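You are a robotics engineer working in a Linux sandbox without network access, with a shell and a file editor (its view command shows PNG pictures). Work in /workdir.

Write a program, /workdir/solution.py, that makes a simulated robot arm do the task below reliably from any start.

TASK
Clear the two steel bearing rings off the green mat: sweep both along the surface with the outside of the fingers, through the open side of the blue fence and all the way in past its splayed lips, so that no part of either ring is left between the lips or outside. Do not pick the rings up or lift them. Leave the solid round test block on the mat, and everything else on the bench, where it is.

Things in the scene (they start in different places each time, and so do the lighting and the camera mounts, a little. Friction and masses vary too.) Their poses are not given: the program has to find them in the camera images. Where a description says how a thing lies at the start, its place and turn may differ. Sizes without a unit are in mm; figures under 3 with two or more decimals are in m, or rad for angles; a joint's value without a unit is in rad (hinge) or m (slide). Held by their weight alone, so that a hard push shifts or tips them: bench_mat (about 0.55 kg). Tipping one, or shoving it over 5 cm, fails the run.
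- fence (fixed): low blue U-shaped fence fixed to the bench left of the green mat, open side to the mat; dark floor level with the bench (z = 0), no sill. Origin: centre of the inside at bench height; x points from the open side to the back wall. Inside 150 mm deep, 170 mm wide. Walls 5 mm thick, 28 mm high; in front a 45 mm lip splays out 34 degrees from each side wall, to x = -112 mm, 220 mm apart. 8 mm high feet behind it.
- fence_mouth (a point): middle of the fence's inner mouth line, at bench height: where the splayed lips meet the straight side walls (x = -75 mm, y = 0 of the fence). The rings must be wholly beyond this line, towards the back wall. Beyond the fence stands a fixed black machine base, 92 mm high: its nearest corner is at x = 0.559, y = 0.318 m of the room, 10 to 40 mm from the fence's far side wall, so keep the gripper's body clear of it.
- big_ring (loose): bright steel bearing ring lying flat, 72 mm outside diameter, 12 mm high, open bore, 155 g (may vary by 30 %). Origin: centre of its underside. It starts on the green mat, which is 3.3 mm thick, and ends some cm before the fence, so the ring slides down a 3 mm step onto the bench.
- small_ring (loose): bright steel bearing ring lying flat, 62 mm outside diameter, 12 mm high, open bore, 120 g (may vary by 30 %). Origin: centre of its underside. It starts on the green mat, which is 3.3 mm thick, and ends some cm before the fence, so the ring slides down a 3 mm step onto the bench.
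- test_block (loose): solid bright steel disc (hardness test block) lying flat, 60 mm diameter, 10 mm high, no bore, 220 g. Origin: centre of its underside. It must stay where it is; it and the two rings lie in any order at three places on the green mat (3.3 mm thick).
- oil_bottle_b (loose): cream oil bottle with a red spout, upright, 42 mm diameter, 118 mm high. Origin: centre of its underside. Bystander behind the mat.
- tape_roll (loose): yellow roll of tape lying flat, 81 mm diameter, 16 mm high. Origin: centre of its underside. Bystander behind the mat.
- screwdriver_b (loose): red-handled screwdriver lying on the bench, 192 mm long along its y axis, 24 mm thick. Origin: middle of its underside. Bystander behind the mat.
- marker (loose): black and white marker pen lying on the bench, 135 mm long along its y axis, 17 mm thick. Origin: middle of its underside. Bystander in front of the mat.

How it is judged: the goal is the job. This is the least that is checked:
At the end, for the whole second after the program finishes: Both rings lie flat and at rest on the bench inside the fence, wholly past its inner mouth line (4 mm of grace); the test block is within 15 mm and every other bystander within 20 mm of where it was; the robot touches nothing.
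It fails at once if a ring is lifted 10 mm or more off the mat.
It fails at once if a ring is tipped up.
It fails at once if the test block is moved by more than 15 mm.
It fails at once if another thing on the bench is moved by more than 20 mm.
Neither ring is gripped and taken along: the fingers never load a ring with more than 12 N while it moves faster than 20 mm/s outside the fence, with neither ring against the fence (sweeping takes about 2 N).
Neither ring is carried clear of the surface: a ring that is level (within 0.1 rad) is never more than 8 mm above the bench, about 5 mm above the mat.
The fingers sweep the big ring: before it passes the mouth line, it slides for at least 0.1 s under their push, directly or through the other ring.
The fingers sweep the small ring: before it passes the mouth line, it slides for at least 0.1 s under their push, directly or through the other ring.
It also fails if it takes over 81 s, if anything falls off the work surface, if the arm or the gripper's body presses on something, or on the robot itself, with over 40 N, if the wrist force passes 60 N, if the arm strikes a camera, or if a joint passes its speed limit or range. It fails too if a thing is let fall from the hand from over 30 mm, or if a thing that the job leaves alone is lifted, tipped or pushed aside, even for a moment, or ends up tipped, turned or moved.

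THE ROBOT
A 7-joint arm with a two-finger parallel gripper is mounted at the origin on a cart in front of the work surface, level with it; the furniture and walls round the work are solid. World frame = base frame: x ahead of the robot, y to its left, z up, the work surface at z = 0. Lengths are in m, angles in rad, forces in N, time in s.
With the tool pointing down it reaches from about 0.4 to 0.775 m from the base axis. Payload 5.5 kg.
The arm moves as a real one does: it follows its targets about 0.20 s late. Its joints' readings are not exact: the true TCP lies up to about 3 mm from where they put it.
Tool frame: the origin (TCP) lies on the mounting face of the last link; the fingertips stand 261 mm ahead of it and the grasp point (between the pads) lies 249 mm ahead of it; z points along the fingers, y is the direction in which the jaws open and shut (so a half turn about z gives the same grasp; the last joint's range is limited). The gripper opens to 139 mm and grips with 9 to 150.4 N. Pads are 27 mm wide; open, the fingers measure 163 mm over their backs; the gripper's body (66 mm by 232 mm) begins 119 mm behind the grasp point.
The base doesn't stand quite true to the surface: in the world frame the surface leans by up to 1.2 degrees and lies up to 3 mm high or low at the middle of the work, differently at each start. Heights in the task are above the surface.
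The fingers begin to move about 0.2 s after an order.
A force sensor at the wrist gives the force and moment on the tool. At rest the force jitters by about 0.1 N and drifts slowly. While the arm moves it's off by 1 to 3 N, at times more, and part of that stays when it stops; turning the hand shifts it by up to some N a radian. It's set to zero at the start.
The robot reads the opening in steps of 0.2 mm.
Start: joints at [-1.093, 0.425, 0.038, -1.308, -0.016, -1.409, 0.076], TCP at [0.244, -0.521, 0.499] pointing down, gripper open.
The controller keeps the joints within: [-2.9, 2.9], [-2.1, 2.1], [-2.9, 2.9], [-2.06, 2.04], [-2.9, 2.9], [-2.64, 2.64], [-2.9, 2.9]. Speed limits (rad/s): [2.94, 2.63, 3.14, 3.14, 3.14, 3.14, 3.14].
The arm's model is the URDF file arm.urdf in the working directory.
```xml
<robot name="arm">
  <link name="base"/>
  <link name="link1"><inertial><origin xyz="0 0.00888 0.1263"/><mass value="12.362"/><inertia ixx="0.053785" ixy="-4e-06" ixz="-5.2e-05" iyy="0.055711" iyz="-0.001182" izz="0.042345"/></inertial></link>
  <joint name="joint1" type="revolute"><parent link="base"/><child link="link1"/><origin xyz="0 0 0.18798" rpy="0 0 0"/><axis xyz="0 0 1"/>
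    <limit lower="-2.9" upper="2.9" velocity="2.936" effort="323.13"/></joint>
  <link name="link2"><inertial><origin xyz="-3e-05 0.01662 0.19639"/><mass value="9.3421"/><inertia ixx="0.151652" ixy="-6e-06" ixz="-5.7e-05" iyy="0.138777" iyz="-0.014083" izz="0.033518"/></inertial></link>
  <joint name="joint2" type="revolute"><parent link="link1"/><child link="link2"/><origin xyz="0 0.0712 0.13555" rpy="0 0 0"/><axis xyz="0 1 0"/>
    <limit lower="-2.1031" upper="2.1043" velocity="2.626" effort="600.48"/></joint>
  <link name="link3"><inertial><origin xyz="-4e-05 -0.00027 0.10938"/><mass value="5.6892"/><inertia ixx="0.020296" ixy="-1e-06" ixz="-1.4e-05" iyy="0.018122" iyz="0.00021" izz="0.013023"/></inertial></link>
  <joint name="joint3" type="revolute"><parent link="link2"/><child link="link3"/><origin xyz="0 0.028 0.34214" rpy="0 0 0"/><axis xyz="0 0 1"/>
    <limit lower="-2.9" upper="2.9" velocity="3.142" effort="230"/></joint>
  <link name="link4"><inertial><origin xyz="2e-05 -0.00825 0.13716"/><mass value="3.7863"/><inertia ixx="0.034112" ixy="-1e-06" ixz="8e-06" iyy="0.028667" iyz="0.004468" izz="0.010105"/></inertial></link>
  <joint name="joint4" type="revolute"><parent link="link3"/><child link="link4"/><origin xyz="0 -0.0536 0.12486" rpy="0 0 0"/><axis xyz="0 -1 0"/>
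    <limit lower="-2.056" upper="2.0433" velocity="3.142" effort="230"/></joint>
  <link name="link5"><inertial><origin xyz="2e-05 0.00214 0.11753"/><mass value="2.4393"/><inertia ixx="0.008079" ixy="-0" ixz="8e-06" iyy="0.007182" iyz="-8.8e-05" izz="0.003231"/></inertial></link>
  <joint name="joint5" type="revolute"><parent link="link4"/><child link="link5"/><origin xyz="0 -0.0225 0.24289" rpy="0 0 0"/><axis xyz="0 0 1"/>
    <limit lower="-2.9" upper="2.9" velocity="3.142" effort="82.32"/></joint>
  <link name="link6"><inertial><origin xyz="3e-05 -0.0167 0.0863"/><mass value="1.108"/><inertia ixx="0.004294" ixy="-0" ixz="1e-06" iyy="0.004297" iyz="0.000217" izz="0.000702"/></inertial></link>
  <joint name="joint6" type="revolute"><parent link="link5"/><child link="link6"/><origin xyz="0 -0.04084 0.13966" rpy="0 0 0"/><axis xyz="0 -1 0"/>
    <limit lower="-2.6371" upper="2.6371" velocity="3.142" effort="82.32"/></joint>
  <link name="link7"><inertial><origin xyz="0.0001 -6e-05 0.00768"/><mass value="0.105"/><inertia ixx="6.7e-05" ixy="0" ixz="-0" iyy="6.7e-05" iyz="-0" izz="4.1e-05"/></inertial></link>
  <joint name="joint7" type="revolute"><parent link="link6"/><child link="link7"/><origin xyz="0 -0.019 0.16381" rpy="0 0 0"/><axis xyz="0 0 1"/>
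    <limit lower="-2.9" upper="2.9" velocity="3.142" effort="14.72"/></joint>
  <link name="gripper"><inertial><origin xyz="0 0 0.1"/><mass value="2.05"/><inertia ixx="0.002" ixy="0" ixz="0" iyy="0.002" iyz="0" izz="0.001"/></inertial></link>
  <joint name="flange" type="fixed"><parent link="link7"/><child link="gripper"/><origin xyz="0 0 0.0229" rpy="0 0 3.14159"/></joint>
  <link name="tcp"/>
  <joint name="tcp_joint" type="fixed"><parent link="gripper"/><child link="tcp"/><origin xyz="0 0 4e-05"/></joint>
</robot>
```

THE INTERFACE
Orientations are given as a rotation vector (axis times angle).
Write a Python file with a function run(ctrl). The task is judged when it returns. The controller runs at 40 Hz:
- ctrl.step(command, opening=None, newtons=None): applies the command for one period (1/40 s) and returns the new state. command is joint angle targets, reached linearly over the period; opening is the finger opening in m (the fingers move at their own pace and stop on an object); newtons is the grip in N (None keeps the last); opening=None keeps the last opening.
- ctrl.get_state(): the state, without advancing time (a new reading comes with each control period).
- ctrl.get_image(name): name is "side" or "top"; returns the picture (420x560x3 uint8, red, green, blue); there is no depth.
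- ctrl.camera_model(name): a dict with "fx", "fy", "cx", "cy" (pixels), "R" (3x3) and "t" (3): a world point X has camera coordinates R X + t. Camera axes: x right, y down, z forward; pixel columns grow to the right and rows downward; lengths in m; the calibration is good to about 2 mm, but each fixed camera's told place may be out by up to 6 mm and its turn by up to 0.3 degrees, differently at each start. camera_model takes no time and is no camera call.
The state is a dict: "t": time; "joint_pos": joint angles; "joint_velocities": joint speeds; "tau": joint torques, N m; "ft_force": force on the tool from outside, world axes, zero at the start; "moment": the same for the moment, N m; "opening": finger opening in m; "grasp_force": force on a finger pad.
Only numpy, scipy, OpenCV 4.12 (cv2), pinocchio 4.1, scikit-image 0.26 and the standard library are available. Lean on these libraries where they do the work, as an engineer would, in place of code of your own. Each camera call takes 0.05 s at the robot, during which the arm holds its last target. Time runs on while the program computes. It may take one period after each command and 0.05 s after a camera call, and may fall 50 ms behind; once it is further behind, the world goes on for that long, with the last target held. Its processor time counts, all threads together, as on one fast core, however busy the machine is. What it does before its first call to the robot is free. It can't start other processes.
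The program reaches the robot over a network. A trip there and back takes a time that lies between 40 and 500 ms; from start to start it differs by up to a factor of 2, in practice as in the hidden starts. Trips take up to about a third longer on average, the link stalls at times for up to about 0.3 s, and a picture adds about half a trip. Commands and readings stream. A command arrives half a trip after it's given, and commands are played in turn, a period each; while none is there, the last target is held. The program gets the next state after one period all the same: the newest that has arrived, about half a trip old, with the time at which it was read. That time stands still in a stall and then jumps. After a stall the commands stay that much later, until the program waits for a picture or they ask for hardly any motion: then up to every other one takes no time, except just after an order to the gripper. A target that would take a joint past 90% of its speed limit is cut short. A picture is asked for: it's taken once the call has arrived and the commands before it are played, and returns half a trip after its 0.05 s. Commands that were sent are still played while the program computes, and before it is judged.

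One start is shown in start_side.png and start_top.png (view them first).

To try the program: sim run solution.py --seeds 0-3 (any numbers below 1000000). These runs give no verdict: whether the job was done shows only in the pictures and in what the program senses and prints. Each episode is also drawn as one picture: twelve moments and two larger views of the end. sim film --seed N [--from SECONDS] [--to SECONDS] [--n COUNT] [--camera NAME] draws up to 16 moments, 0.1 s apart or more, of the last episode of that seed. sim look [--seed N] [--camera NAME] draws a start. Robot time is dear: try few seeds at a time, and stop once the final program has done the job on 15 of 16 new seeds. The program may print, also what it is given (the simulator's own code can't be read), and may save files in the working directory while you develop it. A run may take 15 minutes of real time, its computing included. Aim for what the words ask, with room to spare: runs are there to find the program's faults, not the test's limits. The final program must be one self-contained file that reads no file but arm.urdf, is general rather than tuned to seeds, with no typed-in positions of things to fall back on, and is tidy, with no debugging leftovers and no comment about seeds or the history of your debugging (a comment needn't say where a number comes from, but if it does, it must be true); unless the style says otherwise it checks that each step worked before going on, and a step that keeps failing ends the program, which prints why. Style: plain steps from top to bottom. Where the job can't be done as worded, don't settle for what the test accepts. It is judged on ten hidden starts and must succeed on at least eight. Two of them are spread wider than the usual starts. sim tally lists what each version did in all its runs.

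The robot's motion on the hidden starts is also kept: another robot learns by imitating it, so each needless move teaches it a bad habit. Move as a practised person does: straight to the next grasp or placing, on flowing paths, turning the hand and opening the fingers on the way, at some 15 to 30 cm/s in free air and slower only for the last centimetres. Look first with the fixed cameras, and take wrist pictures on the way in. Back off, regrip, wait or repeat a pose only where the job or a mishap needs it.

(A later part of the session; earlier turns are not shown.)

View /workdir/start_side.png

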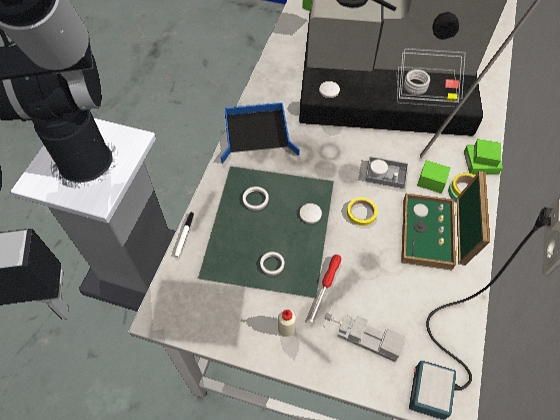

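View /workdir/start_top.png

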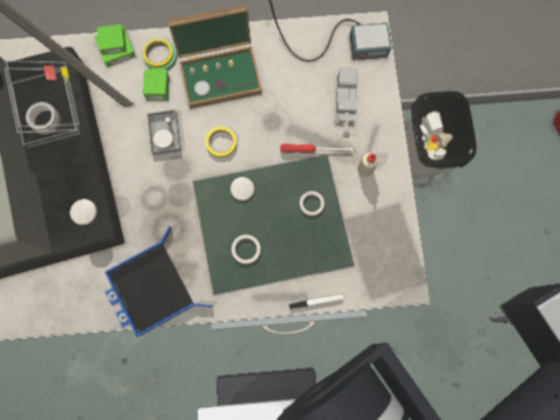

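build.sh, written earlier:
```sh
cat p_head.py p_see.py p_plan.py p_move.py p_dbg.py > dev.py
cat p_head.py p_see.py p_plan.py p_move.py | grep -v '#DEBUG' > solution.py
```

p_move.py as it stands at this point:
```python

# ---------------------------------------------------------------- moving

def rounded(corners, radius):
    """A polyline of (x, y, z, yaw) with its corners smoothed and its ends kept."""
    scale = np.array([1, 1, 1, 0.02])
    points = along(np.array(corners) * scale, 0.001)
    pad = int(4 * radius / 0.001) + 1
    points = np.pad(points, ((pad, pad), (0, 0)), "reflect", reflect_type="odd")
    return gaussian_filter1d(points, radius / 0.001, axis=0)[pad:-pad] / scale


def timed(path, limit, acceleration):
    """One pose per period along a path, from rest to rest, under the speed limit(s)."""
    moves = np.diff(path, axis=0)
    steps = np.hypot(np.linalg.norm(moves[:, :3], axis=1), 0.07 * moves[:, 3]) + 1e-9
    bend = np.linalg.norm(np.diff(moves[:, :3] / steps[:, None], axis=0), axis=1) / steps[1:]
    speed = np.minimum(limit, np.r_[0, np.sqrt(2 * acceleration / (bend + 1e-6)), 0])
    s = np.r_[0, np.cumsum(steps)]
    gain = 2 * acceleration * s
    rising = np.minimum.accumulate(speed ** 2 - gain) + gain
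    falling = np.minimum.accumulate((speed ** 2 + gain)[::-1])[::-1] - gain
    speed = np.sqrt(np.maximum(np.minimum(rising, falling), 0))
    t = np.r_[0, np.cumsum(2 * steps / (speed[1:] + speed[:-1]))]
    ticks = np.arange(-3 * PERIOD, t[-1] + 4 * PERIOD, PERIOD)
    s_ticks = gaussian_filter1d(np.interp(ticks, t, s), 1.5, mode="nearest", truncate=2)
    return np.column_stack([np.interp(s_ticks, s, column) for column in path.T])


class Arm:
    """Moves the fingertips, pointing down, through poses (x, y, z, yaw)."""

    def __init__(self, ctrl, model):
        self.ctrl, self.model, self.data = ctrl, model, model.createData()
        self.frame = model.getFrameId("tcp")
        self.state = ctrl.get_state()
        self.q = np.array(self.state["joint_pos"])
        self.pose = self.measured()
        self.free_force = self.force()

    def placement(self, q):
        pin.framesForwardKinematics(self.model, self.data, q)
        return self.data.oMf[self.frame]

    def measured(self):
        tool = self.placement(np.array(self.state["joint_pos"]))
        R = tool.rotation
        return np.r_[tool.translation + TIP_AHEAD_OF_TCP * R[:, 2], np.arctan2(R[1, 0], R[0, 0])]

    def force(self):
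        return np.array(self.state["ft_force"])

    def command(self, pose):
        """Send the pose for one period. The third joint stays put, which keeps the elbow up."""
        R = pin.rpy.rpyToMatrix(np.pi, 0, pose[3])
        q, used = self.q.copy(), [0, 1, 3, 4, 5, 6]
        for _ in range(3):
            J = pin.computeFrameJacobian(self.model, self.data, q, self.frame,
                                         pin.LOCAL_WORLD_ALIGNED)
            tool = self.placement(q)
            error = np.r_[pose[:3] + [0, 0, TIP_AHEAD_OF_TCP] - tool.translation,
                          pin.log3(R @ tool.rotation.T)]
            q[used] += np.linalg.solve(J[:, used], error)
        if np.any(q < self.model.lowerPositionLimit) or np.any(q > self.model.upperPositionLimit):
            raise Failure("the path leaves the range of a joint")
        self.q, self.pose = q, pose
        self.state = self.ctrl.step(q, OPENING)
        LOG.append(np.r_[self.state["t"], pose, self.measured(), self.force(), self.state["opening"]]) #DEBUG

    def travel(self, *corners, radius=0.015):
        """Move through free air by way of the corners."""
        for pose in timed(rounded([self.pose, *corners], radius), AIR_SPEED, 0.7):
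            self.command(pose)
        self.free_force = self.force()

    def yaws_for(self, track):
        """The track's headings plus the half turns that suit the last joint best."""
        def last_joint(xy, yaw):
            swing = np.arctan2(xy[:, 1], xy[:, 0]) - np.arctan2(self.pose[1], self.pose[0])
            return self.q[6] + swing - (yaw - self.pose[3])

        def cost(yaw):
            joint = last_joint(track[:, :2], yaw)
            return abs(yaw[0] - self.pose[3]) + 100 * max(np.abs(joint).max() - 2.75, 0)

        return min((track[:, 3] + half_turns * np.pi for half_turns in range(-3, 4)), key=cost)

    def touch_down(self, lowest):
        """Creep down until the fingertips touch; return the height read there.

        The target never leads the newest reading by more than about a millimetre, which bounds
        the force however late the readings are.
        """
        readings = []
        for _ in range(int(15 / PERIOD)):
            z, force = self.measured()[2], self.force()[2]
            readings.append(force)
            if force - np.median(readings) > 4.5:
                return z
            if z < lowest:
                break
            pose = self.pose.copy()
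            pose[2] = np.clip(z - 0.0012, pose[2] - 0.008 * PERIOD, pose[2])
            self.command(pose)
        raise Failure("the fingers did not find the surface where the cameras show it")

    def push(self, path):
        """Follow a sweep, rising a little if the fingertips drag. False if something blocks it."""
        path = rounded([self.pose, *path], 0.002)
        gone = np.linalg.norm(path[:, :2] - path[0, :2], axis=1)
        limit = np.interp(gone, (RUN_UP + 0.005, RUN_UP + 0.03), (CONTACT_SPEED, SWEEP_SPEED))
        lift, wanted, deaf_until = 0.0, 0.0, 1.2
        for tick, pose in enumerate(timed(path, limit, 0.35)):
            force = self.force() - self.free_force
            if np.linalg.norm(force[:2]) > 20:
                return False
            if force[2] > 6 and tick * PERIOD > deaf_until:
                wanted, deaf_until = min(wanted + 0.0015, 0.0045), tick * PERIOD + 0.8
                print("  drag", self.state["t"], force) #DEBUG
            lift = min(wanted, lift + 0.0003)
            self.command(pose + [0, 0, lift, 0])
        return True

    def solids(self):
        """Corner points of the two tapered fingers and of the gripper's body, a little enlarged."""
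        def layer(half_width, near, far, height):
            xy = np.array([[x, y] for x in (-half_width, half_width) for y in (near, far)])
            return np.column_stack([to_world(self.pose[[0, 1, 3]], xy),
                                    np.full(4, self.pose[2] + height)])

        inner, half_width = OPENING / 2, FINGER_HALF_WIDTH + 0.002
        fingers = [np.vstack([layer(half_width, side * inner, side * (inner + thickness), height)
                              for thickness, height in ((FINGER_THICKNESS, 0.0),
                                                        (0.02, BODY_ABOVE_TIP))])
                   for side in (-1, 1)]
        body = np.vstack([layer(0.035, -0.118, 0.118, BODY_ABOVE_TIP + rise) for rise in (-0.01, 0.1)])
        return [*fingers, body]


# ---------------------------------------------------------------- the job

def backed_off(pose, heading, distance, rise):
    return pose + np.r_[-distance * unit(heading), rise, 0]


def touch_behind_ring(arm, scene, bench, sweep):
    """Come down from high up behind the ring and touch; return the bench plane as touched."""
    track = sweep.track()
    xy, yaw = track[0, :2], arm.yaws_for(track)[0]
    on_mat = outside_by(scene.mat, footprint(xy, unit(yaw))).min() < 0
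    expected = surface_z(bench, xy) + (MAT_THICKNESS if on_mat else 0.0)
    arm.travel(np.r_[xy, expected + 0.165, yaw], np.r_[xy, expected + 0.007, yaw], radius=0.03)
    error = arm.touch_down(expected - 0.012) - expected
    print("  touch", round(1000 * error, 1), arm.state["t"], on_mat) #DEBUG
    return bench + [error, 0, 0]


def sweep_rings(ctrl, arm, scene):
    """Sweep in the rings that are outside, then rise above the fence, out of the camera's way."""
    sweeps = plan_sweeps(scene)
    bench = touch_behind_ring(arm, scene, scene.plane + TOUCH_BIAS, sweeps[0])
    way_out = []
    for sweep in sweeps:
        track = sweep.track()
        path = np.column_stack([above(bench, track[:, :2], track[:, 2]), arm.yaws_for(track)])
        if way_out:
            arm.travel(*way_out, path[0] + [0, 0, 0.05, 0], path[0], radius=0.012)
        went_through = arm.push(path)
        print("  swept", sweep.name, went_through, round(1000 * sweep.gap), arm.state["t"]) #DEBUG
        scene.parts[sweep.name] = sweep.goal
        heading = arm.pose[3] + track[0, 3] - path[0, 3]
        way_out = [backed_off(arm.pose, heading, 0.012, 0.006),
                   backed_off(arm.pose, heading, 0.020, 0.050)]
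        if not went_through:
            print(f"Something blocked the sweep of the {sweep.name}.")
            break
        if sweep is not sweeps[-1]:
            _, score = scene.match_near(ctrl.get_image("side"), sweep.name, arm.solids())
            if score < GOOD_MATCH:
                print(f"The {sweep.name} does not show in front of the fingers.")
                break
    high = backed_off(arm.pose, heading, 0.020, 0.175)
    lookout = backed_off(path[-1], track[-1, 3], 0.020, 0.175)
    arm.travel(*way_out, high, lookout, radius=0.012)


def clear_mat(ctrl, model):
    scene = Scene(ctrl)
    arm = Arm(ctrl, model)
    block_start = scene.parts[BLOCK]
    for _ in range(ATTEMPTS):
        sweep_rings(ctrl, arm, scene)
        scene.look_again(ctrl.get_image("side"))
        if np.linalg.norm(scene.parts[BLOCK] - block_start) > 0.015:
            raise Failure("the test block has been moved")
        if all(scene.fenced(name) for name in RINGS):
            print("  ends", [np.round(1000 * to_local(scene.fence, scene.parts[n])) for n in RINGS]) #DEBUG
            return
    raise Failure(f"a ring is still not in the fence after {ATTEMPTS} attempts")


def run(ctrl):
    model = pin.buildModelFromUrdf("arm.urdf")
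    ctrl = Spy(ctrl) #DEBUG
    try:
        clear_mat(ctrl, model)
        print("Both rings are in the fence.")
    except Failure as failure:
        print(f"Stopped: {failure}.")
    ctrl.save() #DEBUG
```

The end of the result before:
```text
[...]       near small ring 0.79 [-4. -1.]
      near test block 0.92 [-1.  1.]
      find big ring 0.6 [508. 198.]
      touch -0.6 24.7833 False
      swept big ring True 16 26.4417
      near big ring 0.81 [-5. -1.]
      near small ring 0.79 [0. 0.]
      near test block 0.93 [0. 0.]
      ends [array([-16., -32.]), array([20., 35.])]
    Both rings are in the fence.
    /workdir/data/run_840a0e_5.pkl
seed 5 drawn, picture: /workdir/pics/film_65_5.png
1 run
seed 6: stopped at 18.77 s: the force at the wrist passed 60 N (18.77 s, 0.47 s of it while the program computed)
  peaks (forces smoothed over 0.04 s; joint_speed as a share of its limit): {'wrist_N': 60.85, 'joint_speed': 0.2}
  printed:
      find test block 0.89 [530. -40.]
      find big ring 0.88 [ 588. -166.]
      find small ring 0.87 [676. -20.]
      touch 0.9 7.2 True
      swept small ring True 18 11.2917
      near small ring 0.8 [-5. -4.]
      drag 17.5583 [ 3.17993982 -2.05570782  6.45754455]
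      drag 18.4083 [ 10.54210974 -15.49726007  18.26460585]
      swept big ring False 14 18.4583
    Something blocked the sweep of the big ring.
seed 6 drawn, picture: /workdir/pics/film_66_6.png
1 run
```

```bash
cd /workdir; python - <<'E'
m=open('p_move.py').read()
m=m.replace('''        lift, wanted, deaf_until = 0.0, 0.0, 1.2
''','''        lift, wanted = 0.0, 0.0
        # After a touch, or a rise, the readings go on showing the old contact for a while.
        deaf_until = 1.2 if self.force()[2] - self.free_force[2] > 3 else 0.0
''').replace("force[2] > 6 and","force[2] > 5 and").replace('''wanted, deaf_until = min(wanted + 0.0015, 0.0045), tick * PERIOD + 0.8''','''wanted = min(wanted + TIP_OVER_MAT, 2 * TIP_OVER_MAT)
                deaf_until = tick * PERIOD + 0.8''').replace("lift + 0.0003)","lift + 0.025 * PERIOD)")
open('p_move.py','w').write(m)
E
sh build.sh; (cat dev.py; tail -6 f3.py) > f4.py; sim run f4.py --seeds 6
```

View /workdir/pics/film_65_5.png

```bash
cd /workdir; cat solution.py; awk 'length>100' solution.py
```

```text
seed 6: ran (21.8 s, 0.53 s of it while the program computed)
  peaks (forces smoothed over 0.04 s; joint_speed as a share of its limit): {'wrist_N': 48.02, 'joint_speed': 0.2}
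  printed:
      find test block 0.89 [530. -40.]
      find big ring 0.88 [ 588. -166.]
      find small ring 0.87 [676. -20.]
      touch 0.9 7.2 True
      swept small ring True 18 11.2917
      near small ring 0.8 [-5. -4.]
      drag 17.5083 [ 3.2623192  -1.19889409  5.12283738]
      drag 18.3833 [ 4.53799277 -5.33656014  5.74451625]
      swept big ring False 14 18.625
    Something blocked the sweep of the big ring.
      near big ring 0.76 [-18.  -2.]
      near small ring 0.78 [-1. -4.]
      near test block 0.02 [20.  2.]
      find test block 0.9 [516.  18.]
    Stopped: the test block has been moved.
    /workdir/data/run_71ee95_4.pkl
seed 6 drawn, picture: /workdir/pics/film_67_6.png
1 run
```

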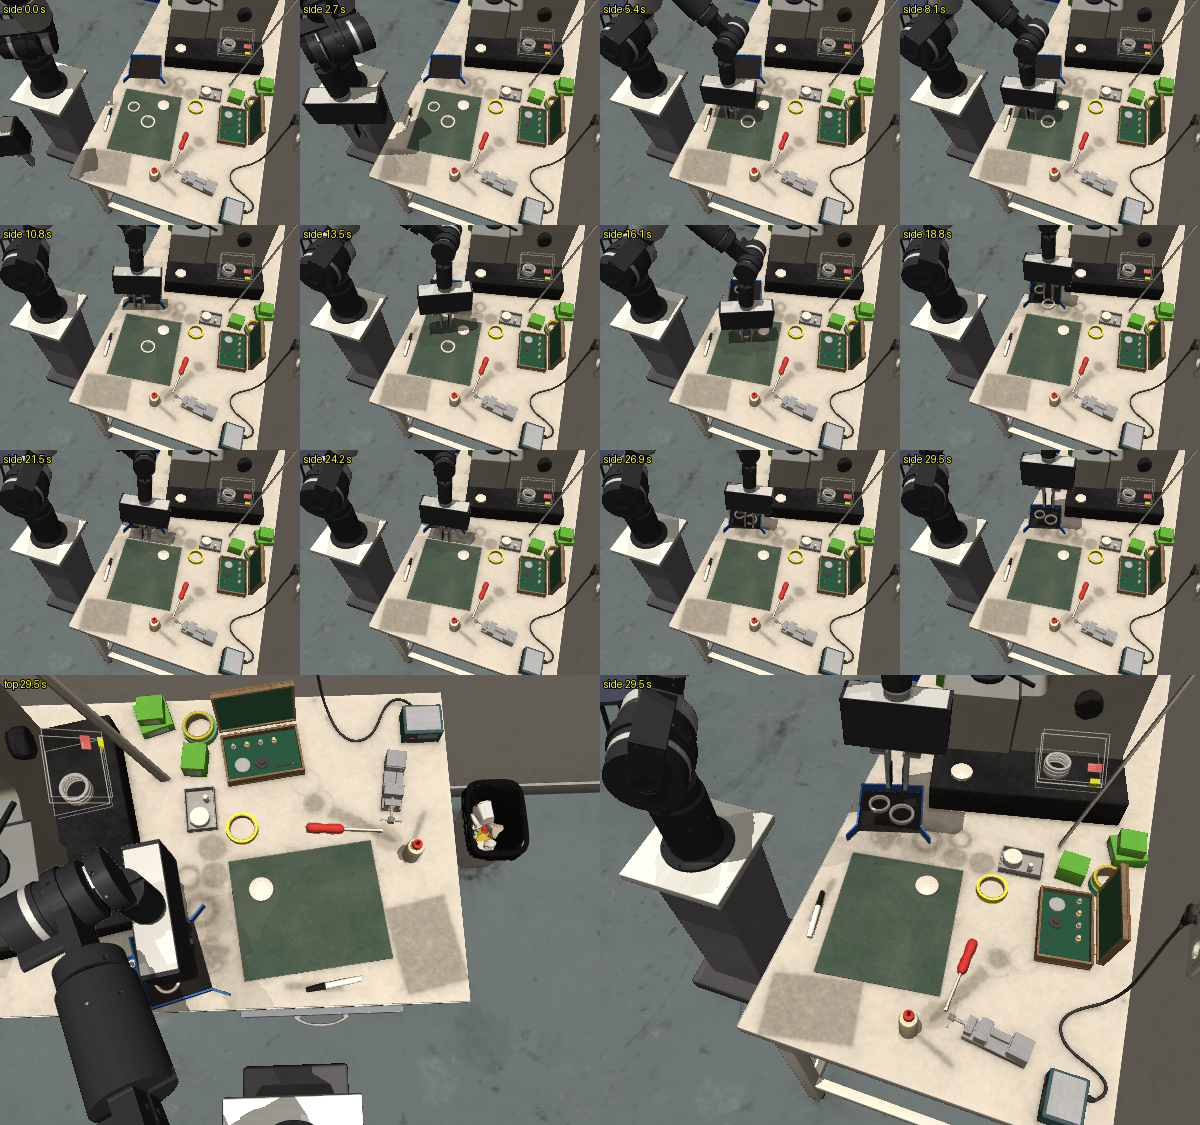

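```text
"""Sweep the two bearing rings off the mat and into the fence.

The fingers point down and stand a little apart, far less than a ring's width. They push the
ring's outer wall with their side edges, which keeps it centred on a curved path without a grip.
"""
import itertools

import cv2
import numpy as np
import pinocchio as pin
from scipy.ndimage import distance_transform_edt, gaussian_filter1d, map_coordinates
from scipy.optimize import least_squares, minimize
from scipy.spatial.transform import Rotation
from scipy.special import comb
from skimage.filters import apply_hysteresis_threshold
from skimage.morphology import remove_small_objects

cv2.setNumThreads(1)

# Sizes of things (m).
MAT_THICKNESS = 0.0033
RINGS = ("big ring", "small ring")
BLOCK = "test block"
RADIUS = {"big ring": 0.036, "small ring": 0.031, BLOCK: 0.030}
HEIGHT = {"big ring": 0.012, "small ring": 0.012, BLOCK: 0.010}
RIM_WIDTH = 0.009
FENCE_HALF_DEPTH, FENCE_HALF_WIDTH, FENCE_HEIGHT = 0.075, 0.085, 0.028
FENCE_OUTLINE = np.array([[-0.1135, 0.112], [-0.076, 0.0875], [0.0775, 0.0875],
                          [0.0775, -0.0875], [-0.076, -0.0875], [-0.1135, -0.112]])

# The hand (m).
TIP_AHEAD_OF_TCP, BODY_ABOVE_TIP = 0.261, 0.131
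FINGER_HALF_WIDTH, FINGER_THICKNESS = 0.0135, 0.012
OPENING = 0.028
REACH = (0.44, 0.80)

# Sweeping (m, m/s).
PERIOD = 1 / 40
RUN_UP = 0.018
TIP_OVER_MAT, TIP_OVER_BENCH = 0.003, 0.0045
AIR_SPEED, SWEEP_SPEED, CONTACT_SPEED = 0.28, 0.13, 0.05
ATTEMPTS = 3
# Touches read the bench a little higher than the cameras do: a correction to the plane.
TOUCH_BIAS = np.array([0.0033, 0.004, 0.002])

# The part of the bench that is searched, as a grid of (x, y) points.
CELL = 0.002
GRID = np.stack(np.meshgrid(np.arange(0.30, 0.90, CELL), np.arange(-0.42, 0.48, CELL),
                            indexing="ij"), -1)
WORK_MIDDLE = np.array([0.55, 0.05])
CAMERAS = ("top", "side")
FAIR_MATCH, GOOD_MATCH = 0.3, 0.5  # correlations of a part with its template


class Failure(Exception):
    """A step that did not work and ends the program."""


def unit(angle):
    return np.stack([np.cos(angle), np.sin(angle)], -1)


def turn(angle):
    return np.array([[np.cos(angle), -np.sin(angle)], [np.sin(angle), np.cos(angle)]])


def wrap(angle):
    return (angle + np.pi) % (2 * np.pi) - np.pi


def to_world(pose, points):
    return points @ turn(pose[2]).T + pose[:2]


def to_local(pose, points):
    return (points - pose[:2]) @ turn(pose[2])


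def along(corners, spacing):
    """Evenly spaced points on a polyline."""
    length = np.r_[0, np.cumsum(np.linalg.norm(np.diff(corners, axis=0), axis=1))]
    s = np.linspace(0, length[-1], int(length[-1] / spacing) + 2)
    return np.column_stack([np.interp(s, length, column) for column in corners.T])


def surface_z(plane, xy):
    """Height of the bench; a plane is (height at the middle, slope along x, slope along y)."""
    return plane[0] + (xy - WORK_MIDDLE) @ plane[1:]


def above(plane, xy, height):
    return np.concatenate([xy, (surface_z(plane, xy) + height)[..., None]], -1)


# ---------------------------------------------------------------- seeing

class Camera:
    def __init__(self, model):
        self.focal = np.array([model["fx"], model["fy"]])
        self.centre = np.array([model["cx"], model["cy"]])
        self.R = np.array(model["R"])
        self.place = -self.R.T @ np.array(model["t"])

    def project(self, points, offset=np.zeros(6)):
        """Pixels of world points, with the mount shifted and turned by the offset."""
        R = self.R @ Rotation.from_rotvec(offset[3:]).as_matrix()
        local = (points - self.place - offset[:3]) @ R.T
        return self.focal * local[..., :2] / local[..., 2:] + self.centre

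    def correct(self, offset):
        self.R = self.R @ Rotation.from_rotvec(offset[3:]).as_matrix()
        self.place = self.place + offset[:3]

    def sample(self, image, points):
        """Image values at a two-dimensional array of world points."""
        pixels = self.project(points).astype(np.float32)
        return cv2.remap(image.astype(np.float32), pixels, None, cv2.INTER_LINEAR)


def grid_xy(index):
    return GRID[0, 0] + CELL * np.asarray(index, float)


def largest_blob(mask):
    count, labels, stats, _ = cv2.connectedComponentsWithStats(mask.astype(np.uint8))
    if count < 2:
        return np.zeros_like(mask, bool)
    return labels == 1 + np.argmax(stats[1:, cv2.CC_STAT_AREA])


def edge_offsets(camera, grey, points, normals, reach):
    """How far along each normal the strongest dark-to-bright edge lies."""
    steps = np.arange(-reach, reach, 0.0005)
    rays = points[:, None] + steps[:, None] * np.pad(normals, ((0, 0), (0, 1)))[:, None]
    slope = gaussian_filter1d(camera.sample(grey, rays), 3, axis=1, order=1, mode="nearest")
    peak = slope.max(axis=1, keepdims=True)
    weight = np.maximum(slope - 0.5 * peak, 1e-6)
    return weight @ steps / weight.sum(axis=1)


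def find_mat(camera, image, plane):
    """Corners of the mat's top face, anticlockwise from the one nearest the robot's right."""
    view = cv2.GaussianBlur(camera.sample(image, above(plane, GRID, MAT_THICKNESS)), (0, 0), 1.5)
    colour = np.log(view + 1)
    brightness = colour.mean(axis=2)
    green = colour[..., 1] - 0.5 * (colour[..., 0] + colour[..., 2])
    green -= np.median(green[brightness > np.percentile(brightness, 70)])
    blob = largest_blob(cv2.morphologyEx((green > 0.075).astype(np.uint8), cv2.MORPH_OPEN,
                                         np.ones((7, 7))))
    if blob.sum() * CELL ** 2 < 0.05:
        raise Failure("the green mat is not in view")
    corners = grid_xy(cv2.boxPoints(cv2.minAreaRect(np.argwhere(blob).astype(np.float32))))
    spokes = corners - corners.mean(axis=0)
    corners = corners[np.argsort(np.arctan2(spokes[:, 1], spokes[:, 0]))]

    grey = image.mean(axis=2)
    for reach in (0.016, 0.008):
        lines = []
        for a, b in zip(corners, np.roll(corners, -1, axis=0)):
            xy = np.linspace(a, b, 160)[6:-6]
            normal = (b - a)[::-1] * [1, -1] / np.linalg.norm(b - a)
            faces_camera = normal @ (camera.place[:2] - xy.mean(axis=0)) > 0
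            points = above(plane, xy, 0.0 if faces_camera else MAT_THICKNESS)
            offsets = edge_offsets(camera, grey, points, np.tile(normal, (len(xy), 1)), reach)
            edge = 1000 * (xy + offsets[:, None] * normal)
            vx, vy, x, y = cv2.fitLine(edge.astype(np.float32), cv2.DIST_HUBER, 0, 0.01, 1e-4)[:, 0]
            lines.append([vy, -vx, (vx * y - vy * x) / 1000])
        crossings = np.cross(np.roll(lines, 1, axis=0), lines)
        corners = crossings[:, :2] / crossings[:, 2:]
    return corners


def hidden_cells(camera, solids, centre, half):
    """Which cells of a level patch round the centre lie behind the convex solids."""
    hidden = np.zeros((2 * half + 1, 2 * half + 1), np.uint8)
    for corners in solids:
        rays = corners - camera.place
        xy = camera.place[:2] + rays[:, :2] * (centre[2] - camera.place[2]) / rays[:, 2:]
        cells = np.rint((xy - centre[:2]) / CELL + half).astype(np.int32)
        cv2.fillConvexPoly(hidden, cv2.convexHull(cells[:, ::-1].copy()), 1)
    return hidden > 0


def match_part(camera, image, plane, name, base, allowed, solids=()):
    """The allowed grid point that looks most like the part lying at the base height; its score.

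    Solids are things that stand in front of the part; what they hide is left out.
    """
    half = int(round((RADIUS[name] + 0.005) / CELL))
    radius = CELL * np.hypot(*np.mgrid[-half:half + 1, -half:half + 1])
    shape = np.clip((RADIUS[name] - radius) / 0.004 + 0.5, 0, 1)
    if name in RINGS:
        shape *= np.clip((radius - RADIUS[name] + RIM_WIDTH) / 0.004 + 0.5, 0, 1)
    centre = above(plane, GRID[allowed].mean(axis=0), base + HEIGHT[name])
    disc = (radius <= half * CELL) & ~hidden_cells(camera, solids, centre, half)
    shape = disc * (shape - shape[disc].mean())

    cells = np.argwhere(allowed)
    window = tuple(slice(max(low - half, 0), high + half + 1)
                   for low, high in zip(cells.min(axis=0), cells.max(axis=0)))
    points = above(plane, GRID[window], base + HEIGHT[name])
    view = np.log(camera.sample(np.minimum(image[..., 0], image[..., 2]), points) + 10)
    view -= view.mean()

    def filtered(values, kernel):
        return cv2.filter2D(values, -1, kernel.astype(np.float32))

    spread = filtered(view ** 2, disc) - filtered(view, disc) ** 2 / disc.sum()
    score = filtered(view, shape) / np.linalg.norm(shape) / np.sqrt(spread + 0.01 * disc.sum())
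    score = score[allowed[window]]
    return GRID[allowed][np.argmax(score)], score.max()


def refine_centre(camera, image, plane, name, xy):
    """Fit the rims of the part's top face that stand out against what lies behind them."""
    grey = image.mean(axis=2)
    spokes = unit(np.linspace(0, 2 * np.pi, 90, endpoint=False))
    away = spokes @ (xy - camera.place[:2]) > 0
    if name in RINGS:
        radii = np.where(away, RADIUS[name], RADIUS[name] - RIM_WIDTH)
    else:
        spokes, away = spokes[away], away[away]
        radii = np.full(len(spokes), RADIUS[name])
    inward = np.where(away, -1, 1)[:, None] * spokes
    for _ in range(2):
        points = above(plane, xy + radii[:, None] * spokes, MAT_THICKNESS + HEIGHT[name])
        offsets = edge_offsets(camera, grey, points, inward, 0.006)
        xy = xy + least_squares(lambda shift: inward @ shift - offsets, np.zeros(2),
                                loss="soft_l1", f_scale=0.001).x
    return xy


def outside_by(polygon, xy):
    """How far points lie beyond the sides of an anticlockwise convex polygon (negative inside)."""
    edges = np.roll(polygon, -1, axis=0) - polygon
    normals = edges[:, ::-1] * [1, -1] / np.linalg.norm(edges, axis=1, keepdims=True)
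    return np.max([xy @ normal - corner @ normal for corner, normal in zip(polygon, normals)], 0)


def distance_to(xy):
    return np.hypot(GRID[..., 0] - xy[0], GRID[..., 1] - xy[1])


def find_parts(camera, image, plane, allowed, known):
    """Rough centres of the parts that are not yet known, taking the clearest match first."""
    parts = dict(known)
    while len(parts) < len(RADIUS):
        for xy in parts.values():
            allowed = allowed & (distance_to(xy) > 0.05)
        matches = {name: match_part(camera, image, plane, name, MAT_THICKNESS, allowed)
                   for name in RADIUS if name not in parts}
        name = max(matches, key=lambda n: matches[n][1])
        parts[name], score = matches[name]
        if score < FAIR_MATCH:
            raise Failure(f"the {name} is not to be seen")
    return parts


def align_views(cameras, pixels, heights, guess):
    """Fit the bench plane, both mounts' errors and the marks to where each camera saw the marks."""
    spread = np.r_[0.002, 0.012, 0.012, np.tile([0.003] * 3 + [0.0025] * 3, len(cameras))]

    def unpack(x):
        known = x[:len(spread)] * spread
        return known[:3], known[3:].reshape(-1, 6), guess + 0.001 * x[len(spread):].reshape(-1, 2)

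    def errors(x):
        plane, offsets, marks = unpack(x)
        points = above(plane, marks, heights)
        misses = [(camera.project(points, offset) - seen).ravel() / 0.1
                  for camera, offset, seen in zip(cameras, offsets, pixels)]
        return np.concatenate([x[:len(spread)], *misses])

    fit = least_squares(errors, np.zeros(len(spread) + guess.size), loss="soft_l1", f_scale=2.0)
    if np.median(np.abs(fit.fun[len(spread):])) > 5:
        raise Failure("the two cameras disagree about the mat and the parts on it")
    return unpack(fit.x)


def find_fence(cameras, images, plane):
    """Pose (x, y, turn) that lays the fence's walls over the blue in the pictures."""
    blues = [np.clip((image[..., 2] - image[..., 0].astype(float)) / (image[..., 2] + 40.0) - 0.15,
                     0, 0.3) / 0.3 for image in images]
    blob = largest_blob(cv2.dilate(
        cameras[0].sample(blues[0], above(plane, GRID, FENCE_HEIGHT / 2)), np.ones((5, 5))) > 0.3)
    if blob.sum() < 300:
        raise Failure("the blue fence is not in view")
    walls = along(FENCE_OUTLINE, 0.006)
    levels = np.linspace(0.003, FENCE_HEIGHT - 0.002, 4)

    def mismatch(pose, maps):
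        xy = to_world(pose, walls)
        points = np.concatenate([above(plane, xy, level) for level in levels])
        return -np.mean([map_coordinates(blue, camera.project(points).T[::-1], order=1)
                         for camera, blue in zip(cameras, maps)])

    def blurred(sigma):
        return [cv2.GaussianBlur(blue, (0, 0), sigma) for blue in blues]

    middle, maps = GRID[blob].mean(axis=0), blurred(4)
    pose = min((np.r_[middle - turn(angle) @ walls.mean(axis=0), angle]
                for angle in np.linspace(-np.pi, np.pi, 36, endpoint=False)),
               key=lambda pose: mismatch(pose, maps))
    for maps, size in ((maps, 0.01), (blurred(1), 0.003)):
        simplex = pose + np.vstack([np.zeros(3), np.diag([size, size, 8 * size])])
        pose = minimize(mismatch, pose, args=(maps,), method="Nelder-Mead",
                        options={"initial_simplex": simplex, "xatol": 3e-4, "fatol": 1e-3}).x
    if mismatch(pose, blues) > -0.45:
        raise Failure("the blue shape in view does not match the fence")
    return pose


def find_clutter(cameras, images, plane, mat, fence):
    """Grid cells round the mat where the two views differ, because something stands there."""
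    top, side = (np.log(20 + cv2.GaussianBlur(camera.sample(image, above(plane, GRID, 0.0)),
                                              (0, 0), blur))
                 for camera, image, blur in zip(cameras, images, (0.8, 1.4)))
    beyond_mat = outside_by(mat, GRID)
    flat = (beyond_mat < 0.06) & (np.abs(beyond_mat) > 0.01)
    difference = np.zeros(flat.shape)
    for channel in range(3):
        tones = [np.percentile(view[flat, channel], (30, 85)) for view in (side, top)]
        toned = np.polyval(np.polyfit(*tones, 1), side[..., channel])
        difference = np.maximum(difference, np.abs(top[..., channel] - toned))
    x, y = np.moveaxis(to_local(fence, GRID), -1, 0)
    fence_and_apron = (-0.2 < x) & (x < 0.13) & (np.abs(y) < 0.135)
    difference *= (beyond_mat > 0.008) & ~fence_and_apron
    differs = apply_hysteresis_threshold(difference, 0.07, 0.13)
    solid = cv2.morphologyEx(differs.astype(np.uint8), cv2.MORPH_CLOSE, np.ones((3, 3)))
    return remove_small_objects(solid > 0, max_size=40)


class Scene:
    """What the two fixed cameras show before the arm moves."""

    def __init__(self, ctrl):
        self.cameras = [Camera(ctrl.camera_model(name)) for name in CAMERAS]
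        images = [ctrl.get_image(name) for name in CAMERAS]
        level = np.zeros(3)
        mats = [find_mat(camera, image, level) for camera, image in zip(self.cameras, images)]
        rough = find_parts(self.cameras[0], images[0], level, outside_by(mats[0], GRID) < 0, {})
< truncated lines 342-429 >
...ene, room, name, goal, other_xy, touch):
        self.scene, self.name, self.goal, self.touch = scene, name, goal, touch
        self.start = scene.parts[name]
        other = RINGS[1 - RINGS.index(name)]
        in_fence = to_local(scene.fence, other_xy)[0] > -FENCE_HALF_DEPTH
        may_brush = 0.010 if in_fence else 0.0
        self.room = np.minimum(room, distance_to(other_xy) - RADIUS[other] + may_brush)
        shapes = np.array(list(itertools.product(np.linspace(-1.8, 1.8, 13), (0.15, 0.35),
                                                 np.linspace(-0.7, 0.7, 7), (0.2, 0.4), (0.0,))))
        costs, _ = self.judge(shapes)
        self.shape, self.cost = shapes[np.argmin(costs)], costs.min()

    def polish(self):
        """Refine the shape by a shrinking pattern search."""
        pattern = np.array(list(itertools.product((-1, 0, 1), repeat=5)))
        for size in (1, 1, 0.5, 0.25):
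            shapes = self.shape + size * pattern * [0.15, 0.05, 0.1, 0.06, 0.15]
            shapes[:, [1, 3]] = np.maximum(shapes[:, [1, 3]], 0.08)
            costs, gaps = self.judge(shapes)
            best = np.argmin(costs)
            self.shape, self.cost, self.gap = shapes[best], costs[best], gaps[best]

    def curves(self, shapes, count):
        """A shape is (start angle, start handle, sideways bulge, end handle, end angle)."""
        chord = self.goal - self.start
        length, bearing = np.linalg.norm(chord), np.arctan2(chord[1], chord[0])
        first = self.start + length * shapes[:, 1:2] * unit(bearing + shapes[:, 0])
        last = self.goal - length * shapes[:, 3:4] * unit(self.scene.fence[2] + shapes[:, 4])
        middle = (first + last) / 2 + length * shapes[:, 2:3] * unit(bearing + np.pi / 2)
        controls = np.broadcast_arrays(self.start, first, middle, last, self.goal)
        return bezier(np.stack(controls, axis=1), count)

    def hand_path(self, ring, heading):
        """Hand positions and headings, beginning with the place where the fingers come down."""
        hand = ring - push_offset(self.name) * heading
        return (np.concatenate([hand[:, :1] - RUN_UP * heading[:, :1], hand], axis=1),
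                np.concatenate([heading[:, :1], heading], axis=1))

    def room_at(self, xy):
        return map_coordinates(self.room, np.moveaxis((xy - GRID[0, 0]) / CELL, -1, 0), order=1)

    def judge(self, shapes):
        """Cost and least gap of each shape."""
        ring, heading = self.curves(shapes, 32)
        steps = np.linalg.norm(np.diff(ring, axis=1), axis=-1)
        turns = np.arccos(np.clip((heading[:, 1:] * heading[:, :-1]).sum(axis=-1), -1, 1))
        cost = steps.sum(axis=1) + 0.003 * (turns ** 2 / steps).sum(axis=1)
        cost += 0.02 * np.maximum((turns / steps).max(axis=1) - 20, 0)

        hand, heading = self.hand_path(ring, heading)
        tips = footprint(hand, heading)
        ring_gap = self.room_at(ring) - RADIUS[self.name]
        ring_gap += np.maximum(0.012 - ring_gap[:, :1], 0) * np.exp(-np.arange(32) / 2)
        tip_gap = self.room_at(tips).min(axis=0)
        reach = np.linalg.norm(hand, axis=-1)
        reach_gap = 0.015 + np.minimum(reach - REACH[0], REACH[1] - reach)
        gaps = np.concatenate([ring_gap, tip_gap, reach_gap], axis=1)
        cost += 10 * (np.maximum(0.025 - gaps, 0) ** 2).sum(axis=1)
        cost += 60 * np.maximum(0.013 - gaps.min(axis=1), 0)
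        if self.touch:
            # It must be plain whether the fingers come down on the mat or on the bench.
            doubt = 0.01 - np.abs(outside_by(self.scene.mat, tips[:, :, 0]).min(axis=0))
            cost += 30 * np.maximum(doubt, 0)
        return cost, gaps.min(axis=1)

    def track(self):
        """Rows of (x, y, height over the bench, heading) for the fingertips."""
        hand, heading = (a[0] for a in self.hand_path(*self.curves(self.shape[None], 200)))
        past_mat = outside_by(self.scene.mat, footprint(hand, heading)).min(axis=0)
        past_mat = np.minimum.accumulate(past_mat[::-1])[::-1]
        height = np.interp(past_mat, (0.008, 0.025), (MAT_THICKNESS + TIP_OVER_MAT, TIP_OVER_BENCH))
        return np.column_stack([hand, height, np.unwrap(np.arctan2(heading[:, 1], heading[:, 0]))])


def plan_sweeps(scene):
    """The best order, berths and paths for the rings that are not yet in the fence."""
    room = room_map(scene)
    left = [name for name in RINGS if not scene.fenced(name)]
    options = []
    for name, side in itertools.product(left, (-1, 1)):
        other = RINGS[1 - RINGS.index(name)]
        goal = berth(scene.fence, name, side, deep=other in left)
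        options.append([Sweep(scene, room, name, goal, scene.parts[other], touch=True)])
        if other in left:
            other_goal = berth(scene.fence, other, -side, deep=False)
            options[-1].append(Sweep(scene, room, other, other_goal, goal, touch=False))

    def total(option):
        return sum(sweep.cost for sweep in option)

    for option in sorted(options, key=total):
        for sweep in option:
            sweep.polish()
        if min(sweep.gap for sweep in option) > 0.011:
            return option
    option = min(options, key=total)
    if min(sweep.gap for sweep in option) < 0.003:
        raise Failure("there is no clear way to sweep the rings into the fence")
    return option


# ---------------------------------------------------------------- moving

def rounded(corners, radius):
    """A polyline of (x, y, z, yaw) with its corners smoothed and its ends kept."""
    scale = np.array([1, 1, 1, 0.02])
    points = along(np.array(corners) * scale, 0.001)
    pad = int(4 * radius / 0.001) + 1
    points = np.pad(points, ((pad, pad), (0, 0)), "reflect", reflect_type="odd")
    return gaussian_filter1d(points, radius / 0.001, axis=0)[pad:-pad] / scale


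def timed(path, limit, acceleration):
    """One pose per period along a path, from rest to rest, under the speed limit(s)."""
    moves = np.diff(path, axis=0)
    steps = np.hypot(np.linalg.norm(moves[:, :3], axis=1), 0.07 * moves[:, 3]) + 1e-9
    bend = np.linalg.norm(np.diff(moves[:, :3] / steps[:, None], axis=0), axis=1) / steps[1:]
    speed = np.minimum(limit, np.r_[0, np.sqrt(2 * acceleration / (bend + 1e-6)), 0])
    s = np.r_[0, np.cumsum(steps)]
    gain = 2 * acceleration * s
    rising = np.minimum.accumulate(speed ** 2 - gain) + gain
    falling = np.minimum.accumulate((speed ** 2 + gain)[::-1])[::-1] - gain
    speed = np.sqrt(np.maximum(np.minimum(rising, falling), 0))
    t = np.r_[0, np.cumsum(2 * steps / (speed[1:] + speed[:-1]))]
    ticks = np.arange(-3 * PERIOD, t[-1] + 4 * PERIOD, PERIOD)
    s_ticks = gaussian_filter1d(np.interp(ticks, t, s), 1.5, mode="nearest", truncate=2)
    return np.column_stack([np.interp(s_ticks, s, column) for column in path.T])


class Arm:
    """Moves the fingertips, pointing down, through poses (x, y, z, yaw)."""

    def __init__(self, ctrl, model):
        self.ctrl, self.model, self.data = ctrl, model, model.createData()
        self.frame = model.getFrameId("tcp")
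        self.state = ctrl.get_state()
        self.q = np.array(self.state["joint_pos"])
        self.pose = self.measured()
        self.free_force = self.force()

    def placement(self, q):
        pin.framesForwardKinematics(self.model, self.data, q)
        return self.data.oMf[self.frame]

    def measured(self):
        tool = self.placement(np.array(self.state["joint_pos"]))
        R = tool.rotation
        return np.r_[tool.translation + TIP_AHEAD_OF_TCP * R[:, 2], np.arctan2(R[1, 0], R[0, 0])]

    def force(self):
        return np.array(self.state["ft_force"])

    def command(self, pose):
        """Send the pose for one period. The third joint stays put, which keeps the elbow up."""
        R = pin.rpy.rpyToMatrix(np.pi, 0, pose[3])
        q, used = self.q.copy(), [0, 1, 3, 4, 5, 6]
        for _ in range(3):
            J = pin.computeFrameJacobian(self.model, self.data, q, self.frame,
                                         pin.LOCAL_WORLD_ALIGNED)
            tool = self.placement(q)
            error = np.r_[pose[:3] + [0, 0, TIP_AHEAD_OF_TCP] - tool.translation,
                          pin.log3(R @ tool.rotation.T)]
            q[used] += np.linalg.solve(J[:, used], error)
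        if np.any(q < self.model.lowerPositionLimit) or np.any(q > self.model.upperPositionLimit):
            raise Failure("the path leaves the range of a joint")
        self.q, self.pose = q, pose
        self.state = self.ctrl.step(q, OPENING)

    def travel(self, *corners, radius=0.015):
        """Move through free air by way of the corners."""
        for pose in timed(rounded([self.pose, *corners], radius), AIR_SPEED, 0.7):
            self.command(pose)
        self.free_force = self.force()

    def yaws_for(self, track):
        """The track's headings plus the half turns that suit the last joint best."""
        def last_joint(xy, yaw):
            swing = np.arctan2(xy[:, 1], xy[:, 0]) - np.arctan2(self.pose[1], self.pose[0])
            return self.q[6] + swing - (yaw - self.pose[3])

        def cost(yaw):
            joint = last_joint(track[:, :2], yaw)
            return abs(yaw[0] - self.pose[3]) + 100 * max(np.abs(joint).max() - 2.75, 0)

        return min((track[:, 3] + half_turns * np.pi for half_turns in range(-3, 4)), key=cost)

    def touch_down(self, lowest):
        """Creep down until the fingertips touch; return the height read there.

        The target never leads the newest reading by more than about a millimetre, which bounds
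        the force however late the readings are.
        """
        readings = []
        for _ in range(int(15 / PERIOD)):
            z, force = self.measured()[2], self.force()[2]
            readings.append(force)
            if force - np.median(readings) > 4.5:
                return z
            if z < lowest:
                break
            pose = self.pose.copy()
            pose[2] = np.clip(z - 0.0012, pose[2] - 0.008 * PERIOD, pose[2])
            self.command(pose)
        raise Failure("the fingers did not find the surface where the cameras show it")

    def push(self, path):
        """Follow a sweep, rising a little if the fingertips drag. False if something blocks it."""
        path = rounded([self.pose, *path], 0.002)
        gone = np.linalg.norm(path[:, :2] - path[0, :2], axis=1)
        limit = np.interp(gone, (RUN_UP + 0.005, RUN_UP + 0.03), (CONTACT_SPEED, SWEEP_SPEED))
        lift, wanted = 0.0, 0.0
        # After a touch, or a rise, the readings go on showing the old contact for a while.
        deaf_until = 1.2 if self.force()[2] - self.free_force[2] > 3 else 0.0
        for tick, pose in enumerate(timed(path, limit, 0.35)):
            force = self.force() - self.free_force
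            if np.linalg.norm(force[:2]) > 20:
                return False
            if force[2] > 5 and tick * PERIOD > deaf_until:
                wanted = min(wanted + TIP_OVER_MAT, 2 * TIP_OVER_MAT)
                deaf_until = tick * PERIOD + 0.8
            lift = min(wanted, lift + 0.025 * PERIOD)
            self.command(pose + [0, 0, lift, 0])
        return True

    def solids(self):
        """Corner points of the two tapered fingers and of the gripper's body, a little enlarged."""
        def layer(half_width, near, far, height):
            xy = np.array([[x, y] for x in (-half_width, half_width) for y in (near, far)])
            return np.column_stack([to_world(self.pose[[0, 1, 3]], xy),
                                    np.full(4, self.pose[2] + height)])

        inner, half_width = OPENING / 2, FINGER_HALF_WIDTH + 0.002
        fingers = [np.vstack([layer(half_width, side * inner, side * (inner + thickness), height)
                              for thickness, height in ((FINGER_THICKNESS, 0.0),
                                                        (0.02, BODY_ABOVE_TIP))])
                   for side in (-1, 1)]
        body = np.vstack([layer(0.035, -0.118, 0.118, BODY_ABOVE_TIP + rise) for rise in (-0.01, 0.1)])
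        return [*fingers, body]


# ---------------------------------------------------------------- the job

def backed_off(pose, heading, distance, rise):
    return pose + np.r_[-distance * unit(heading), rise, 0]


def touch_behind_ring(arm, scene, bench, sweep):
    """Come down from high up behind the ring and touch; return the bench plane as touched."""
    track = sweep.track()
    xy, yaw = track[0, :2], arm.yaws_for(track)[0]
    on_mat = outside_by(scene.mat, footprint(xy, unit(yaw))).min() < 0
    expected = surface_z(bench, xy) + (MAT_THICKNESS if on_mat else 0.0)
    arm.travel(np.r_[xy, expected + 0.165, yaw], np.r_[xy, expected + 0.007, yaw], radius=0.03)
    error = arm.touch_down(expected - 0.012) - expected
    return bench + [error, 0, 0]


def sweep_rings(ctrl, arm, scene):
    """Sweep in the rings that are outside, then rise above the fence, out of the camera's way."""
    sweeps = plan_sweeps(scene)
    bench = touch_behind_ring(arm, scene, scene.plane + TOUCH_BIAS, sweeps[0])
    way_out = []
    for sweep in sweeps:
        track = sweep.track()
        path = np.column_stack([above(bench, track[:, :2], track[:, 2]), arm.yaws_for(track)])
        if way_out:
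            arm.travel(*way_out, path[0] + [0, 0, 0.05, 0], path[0], radius=0.012)
        went_through = arm.push(path)
        scene.parts[sweep.name] = sweep.goal
        heading = arm.pose[3] + track[0, 3] - path[0, 3]
        way_out = [backed_off(arm.pose, heading, 0.012, 0.006),
                   backed_off(arm.pose, heading, 0.020, 0.050)]
        if not went_through:
            print(f"Something blocked the sweep of the {sweep.name}.")
            break
        if sweep is not sweeps[-1]:
            _, score = scene.match_near(ctrl.get_image("side"), sweep.name, arm.solids())
            if score < GOOD_MATCH:
                print(f"The {sweep.name} does not show in front of the fingers.")
                break
    high = backed_off(arm.pose, heading, 0.020, 0.175)
    lookout = backed_off(path[-1], track[-1, 3], 0.020, 0.175)
    arm.travel(*way_out, high, lookout, radius=0.012)


def clear_mat(ctrl, model):
    scene = Scene(ctrl)
    arm = Arm(ctrl, model)
    block_start = scene.parts[BLOCK]
    for _ in range(ATTEMPTS):
        sweep_rings(ctrl, arm, scene)
        scene.look_again(ctrl.get_image("side"))
        if np.linalg.norm(scene.parts[BLOCK] - block_start) > 0.015:
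            raise Failure("the test block has been moved")
        if all(scene.fenced(name) for name in RINGS):
            return
    raise Failure(f"a ring is still not in the fence after {ATTEMPTS} attempts")


def run(ctrl):
    model = pin.buildModelFromUrdf("arm.urdf")
    try:
        clear_mat(ctrl, model)
        print("Both rings are in the fence.")
    except Failure as failure:
        print(f"Stopped: {failure}.")
        body = np.vstack([layer(0.035, -0.118, 0.118, BODY_ABOVE_TIP + rise) for rise in (-0.01, 0.1)])
```

```bash
cd /workdir; cat > t_z.py <<'E'
import pickle,glob,sys,numpy as np
for f in sys.argv[1:]:
    L=pickle.load(open(f,'rb'))['log']
    v=np.r_[[[0,0,0]],np.diff(L[:,1:4],axis=0)]*40
    low=(L[:,3]<0.025)&(np.hypot(v[:,0],v[:,1])>0.03)&(abs(v[:,2])<0.008)
    idx=np.flatnonzero(low);out=[]
    for seg in np.split(idx,np.flatnonzero(np.diff(idx)>20)+1):
        if len(seg)<30:continue
        m=L[seg[0]+25:seg[-1]+10];c=L[seg]
        d=np.linalg.norm(m[:,None,5:7]-c[None,:,1:3],axis=-1);j=d.argmin(1);e=(m[:,7]-c[j,3])*1000
        out.append(f"dz {e.min():.1f}..{e.max():.1f} xy {d.min(1).max()*1000:.1f} Fz {m[:,11].min():.1f}..{m[:,11].max():.1f} Fxy {np.hypot(m[:,9],m[:,10]).max():.1f}")
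    print(f[9:],' | '.join(out))
E
python t_z.py data/run_*_[46].pkl
python - <<'E'
h=open('p_head.py').read().replace('TIP_OVER_MAT, TIP_OVER_BENCH = 0.003, 0.0045','''# Fingertips that touch the mat would tow it along; at its edge they must still reach a ring that
# has dropped to the bench.
TIP_OVER_MAT, TIP_OVER_EDGE, TIP_OVER_BENCH = 0.0055, 0.0042, 0.0055
DRAG_RISE = 0.003''')
h=h.replace('''def wrap(angle):
    return (angle + np.pi) % (2 * np.pi) - np.pi


''','')
open('p_head.py','w').write(h)
p=open('p_plan.py').read()
p=p.replace('''        height = np.interp(past_mat, (0.008, 0.025), (MAT_THICKNESS + TIP_OVER_MAT, TIP_OVER_BENCH))
''','''        height = np.interp(past_mat, (-0.10, -0.04, 0.006, 0.02),
                           (MAT_THICKNESS + TIP_OVER_MAT, MAT_THICKNESS + TIP_OVER_EDGE,
                            MAT_THICKNESS + TIP_OVER_EDGE, TIP_OVER_BENCH))
''').replace('''        past_mat = np.minimum.accumulate''','''        past_mat = np.minimum.accumulate''')
p=p.replace('''        return sum(sweep.cost for sweep in option)
''','''        """The nearer ring is preferred first, so that the touch is made close to the mat's edge."""
        first = option[0]
        return sum(sweep.cost for sweep in option) + 0.3 * np.linalg.norm(first.goal - first.start)
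''')
open('p_plan.py','w').write(p)
m=open('p_move.py').read().replace('min(wanted + TIP_OVER_MAT, 2 * TIP_OVER_MAT)','min(wanted + DRAG_RISE, 2 * DRAG_RISE)').replace('force[2] > 5 and','force[2] > 4 and')
m=m.replace('''        body = np.vstack([layer(0.035, -0.118, 0.118, BODY_ABOVE_TIP + rise) for rise in (-0.01, 0.1)])
''','''        body = np.vstack([layer(0.035, -0.118, 0.118, BODY_ABOVE_TIP + rise)
                          for rise in (-0.01, 0.1)])
''').replace('def travel(self, *corners, radius=0.015)','def travel(self, *corners, radius)')
open('p_move.py','w').write(m)
E
sh build.sh; (cat dev.py; tail -6 f3.py | sed 's/^    if _n.*/    path[:,2]+=(0.002,0.0035)[_n[0]==2]/') > f5.py; sim run f5.py --seeds 12,13
```

```text
333490_6.pkl dz -0.2..0.2 xy 1.6 Fz -0.8..0.9 Fxy 1.6 | dz -0.6..0.8 xy 8.7 Fz -0.9..1.6 Fxy 2.0 | dz -0.6..0.8 xy 8.8 Fz -0.9..1.6 Fxy 2.0
41c960_4.pkl dz -0.4..1.1 xy 9.1 Fz -1.0..1.7 Fxy 1.5 | dz -1.1..0.8 xy 9.3 Fz -1.4..1.2 Fxy 2.1
4a27a9_4.pkl dz -0.6..1.2 xy 10.6 Fz -1.2..1.8 Fxy 1.5 | dz -0.6..0.8 xy 8.0 Fz -1.4..1.4 Fxy 1.6
71ee95_4.pkl dz -0.7..0.5 xy 9.1 Fz -0.7..1.4 Fxy 1.6 | dz -1.4..3.6 xy 10.9 Fz -1.4..35.1 Fxy 35.8
a177be_4.pkl dz -0.6..1.3 xy 8.9 Fz -1.6..1.1 Fxy 2.0 | dz -1.9..0.8 xy 11.2 Fz -1.3..1.9 Fxy 2.0
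ed2532_4.pkl dz -1.2..1.0 xy 11.2 Fz -0.6..1.6 Fxy 1.7 | dz -1.3..0.9 xy 9.3 Fz -1.0..2.1 Fxy 2.1
seed 12: ran (27.32 s, 0.72 s of it while the program computed)
  peaks (forces smoothed over 0.04 s; joint_speed as a share of its limit): {'wrist_N': 28.45, 'joint_speed': 0.21}
  printed:
      find big ring 0.89 [512. -50.]
      find small ring 0.88 [578.  58.]
      find test block 0.88 [ 646. -124.]
      touch -1.7 7.75 True
      drag 10.1167 [ 0.74217679 -1.93626752  4.99053498]
      drag 11.0333 [ 0.1340349  -0.47725317  4.42344918]
      swept small ring True 18 11.0667
      near small ring 0.52 [-18.   5.]
      drag 16.6917 [ 1.41220694 -0.67173999  4.27333583]
      swept big ring True 17 17.2917
      near big ring 0.4 [-20.   2.]
      near small ring 0.78 [-14.  11.]
      near test block 0.93 [-0.  1.]
      find big ring 0.78 [430. 238.]
      touch -1.7 23.2333 False
      swept big ring True 3 24.55
      near big ring 0.76 [-1.  1.]
      near small ring 0.74 [ 5. -5.]
      near test block 0.93 [0. 0.]
      ends [array([-12.,  32.]), array([ 15., -31.])]
    Both rings are in the fence.
    /workdir/data/run_0fd73e_5.pkl
seed 13: ran (20.72 s, 0.6 s of it while the program computed)
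  peaks (forces smoothed over 0.04 s; joint_speed as a share of its limit): {'wrist_N': 22.36, 'joint_speed': 0.21}
  printed:
      find small ring 0.89 [ 580. -122.]
      find big ring 0.89 [546.  30.]
      find test block 0.89 [664. -18.]
      touch -1.0 7.4917 True
      swept big ring True 18 10.7917
      near big ring 0.81 [-7. -1.]
      drag 17.3917 [0.34026105 0.88108853 4.3564563 ]
      swept small ring True 17 17.825
      near big ring 0.78 [-1. -1.]
      near small ring 0.73 [-6. -1.]
      near test block 0.91 [-1.  0.]
      ends [array([ 18., -32.]), array([-22.,  35.])]
    Both rings are in the fence.
    /workdir/data/run_f868aa_4.pkl
seed 12 drawn, picture: /workdir/pics/film_69_12.png
seed 13 drawn, picture: /workdir/pics/film_69_13.png
2 run
```

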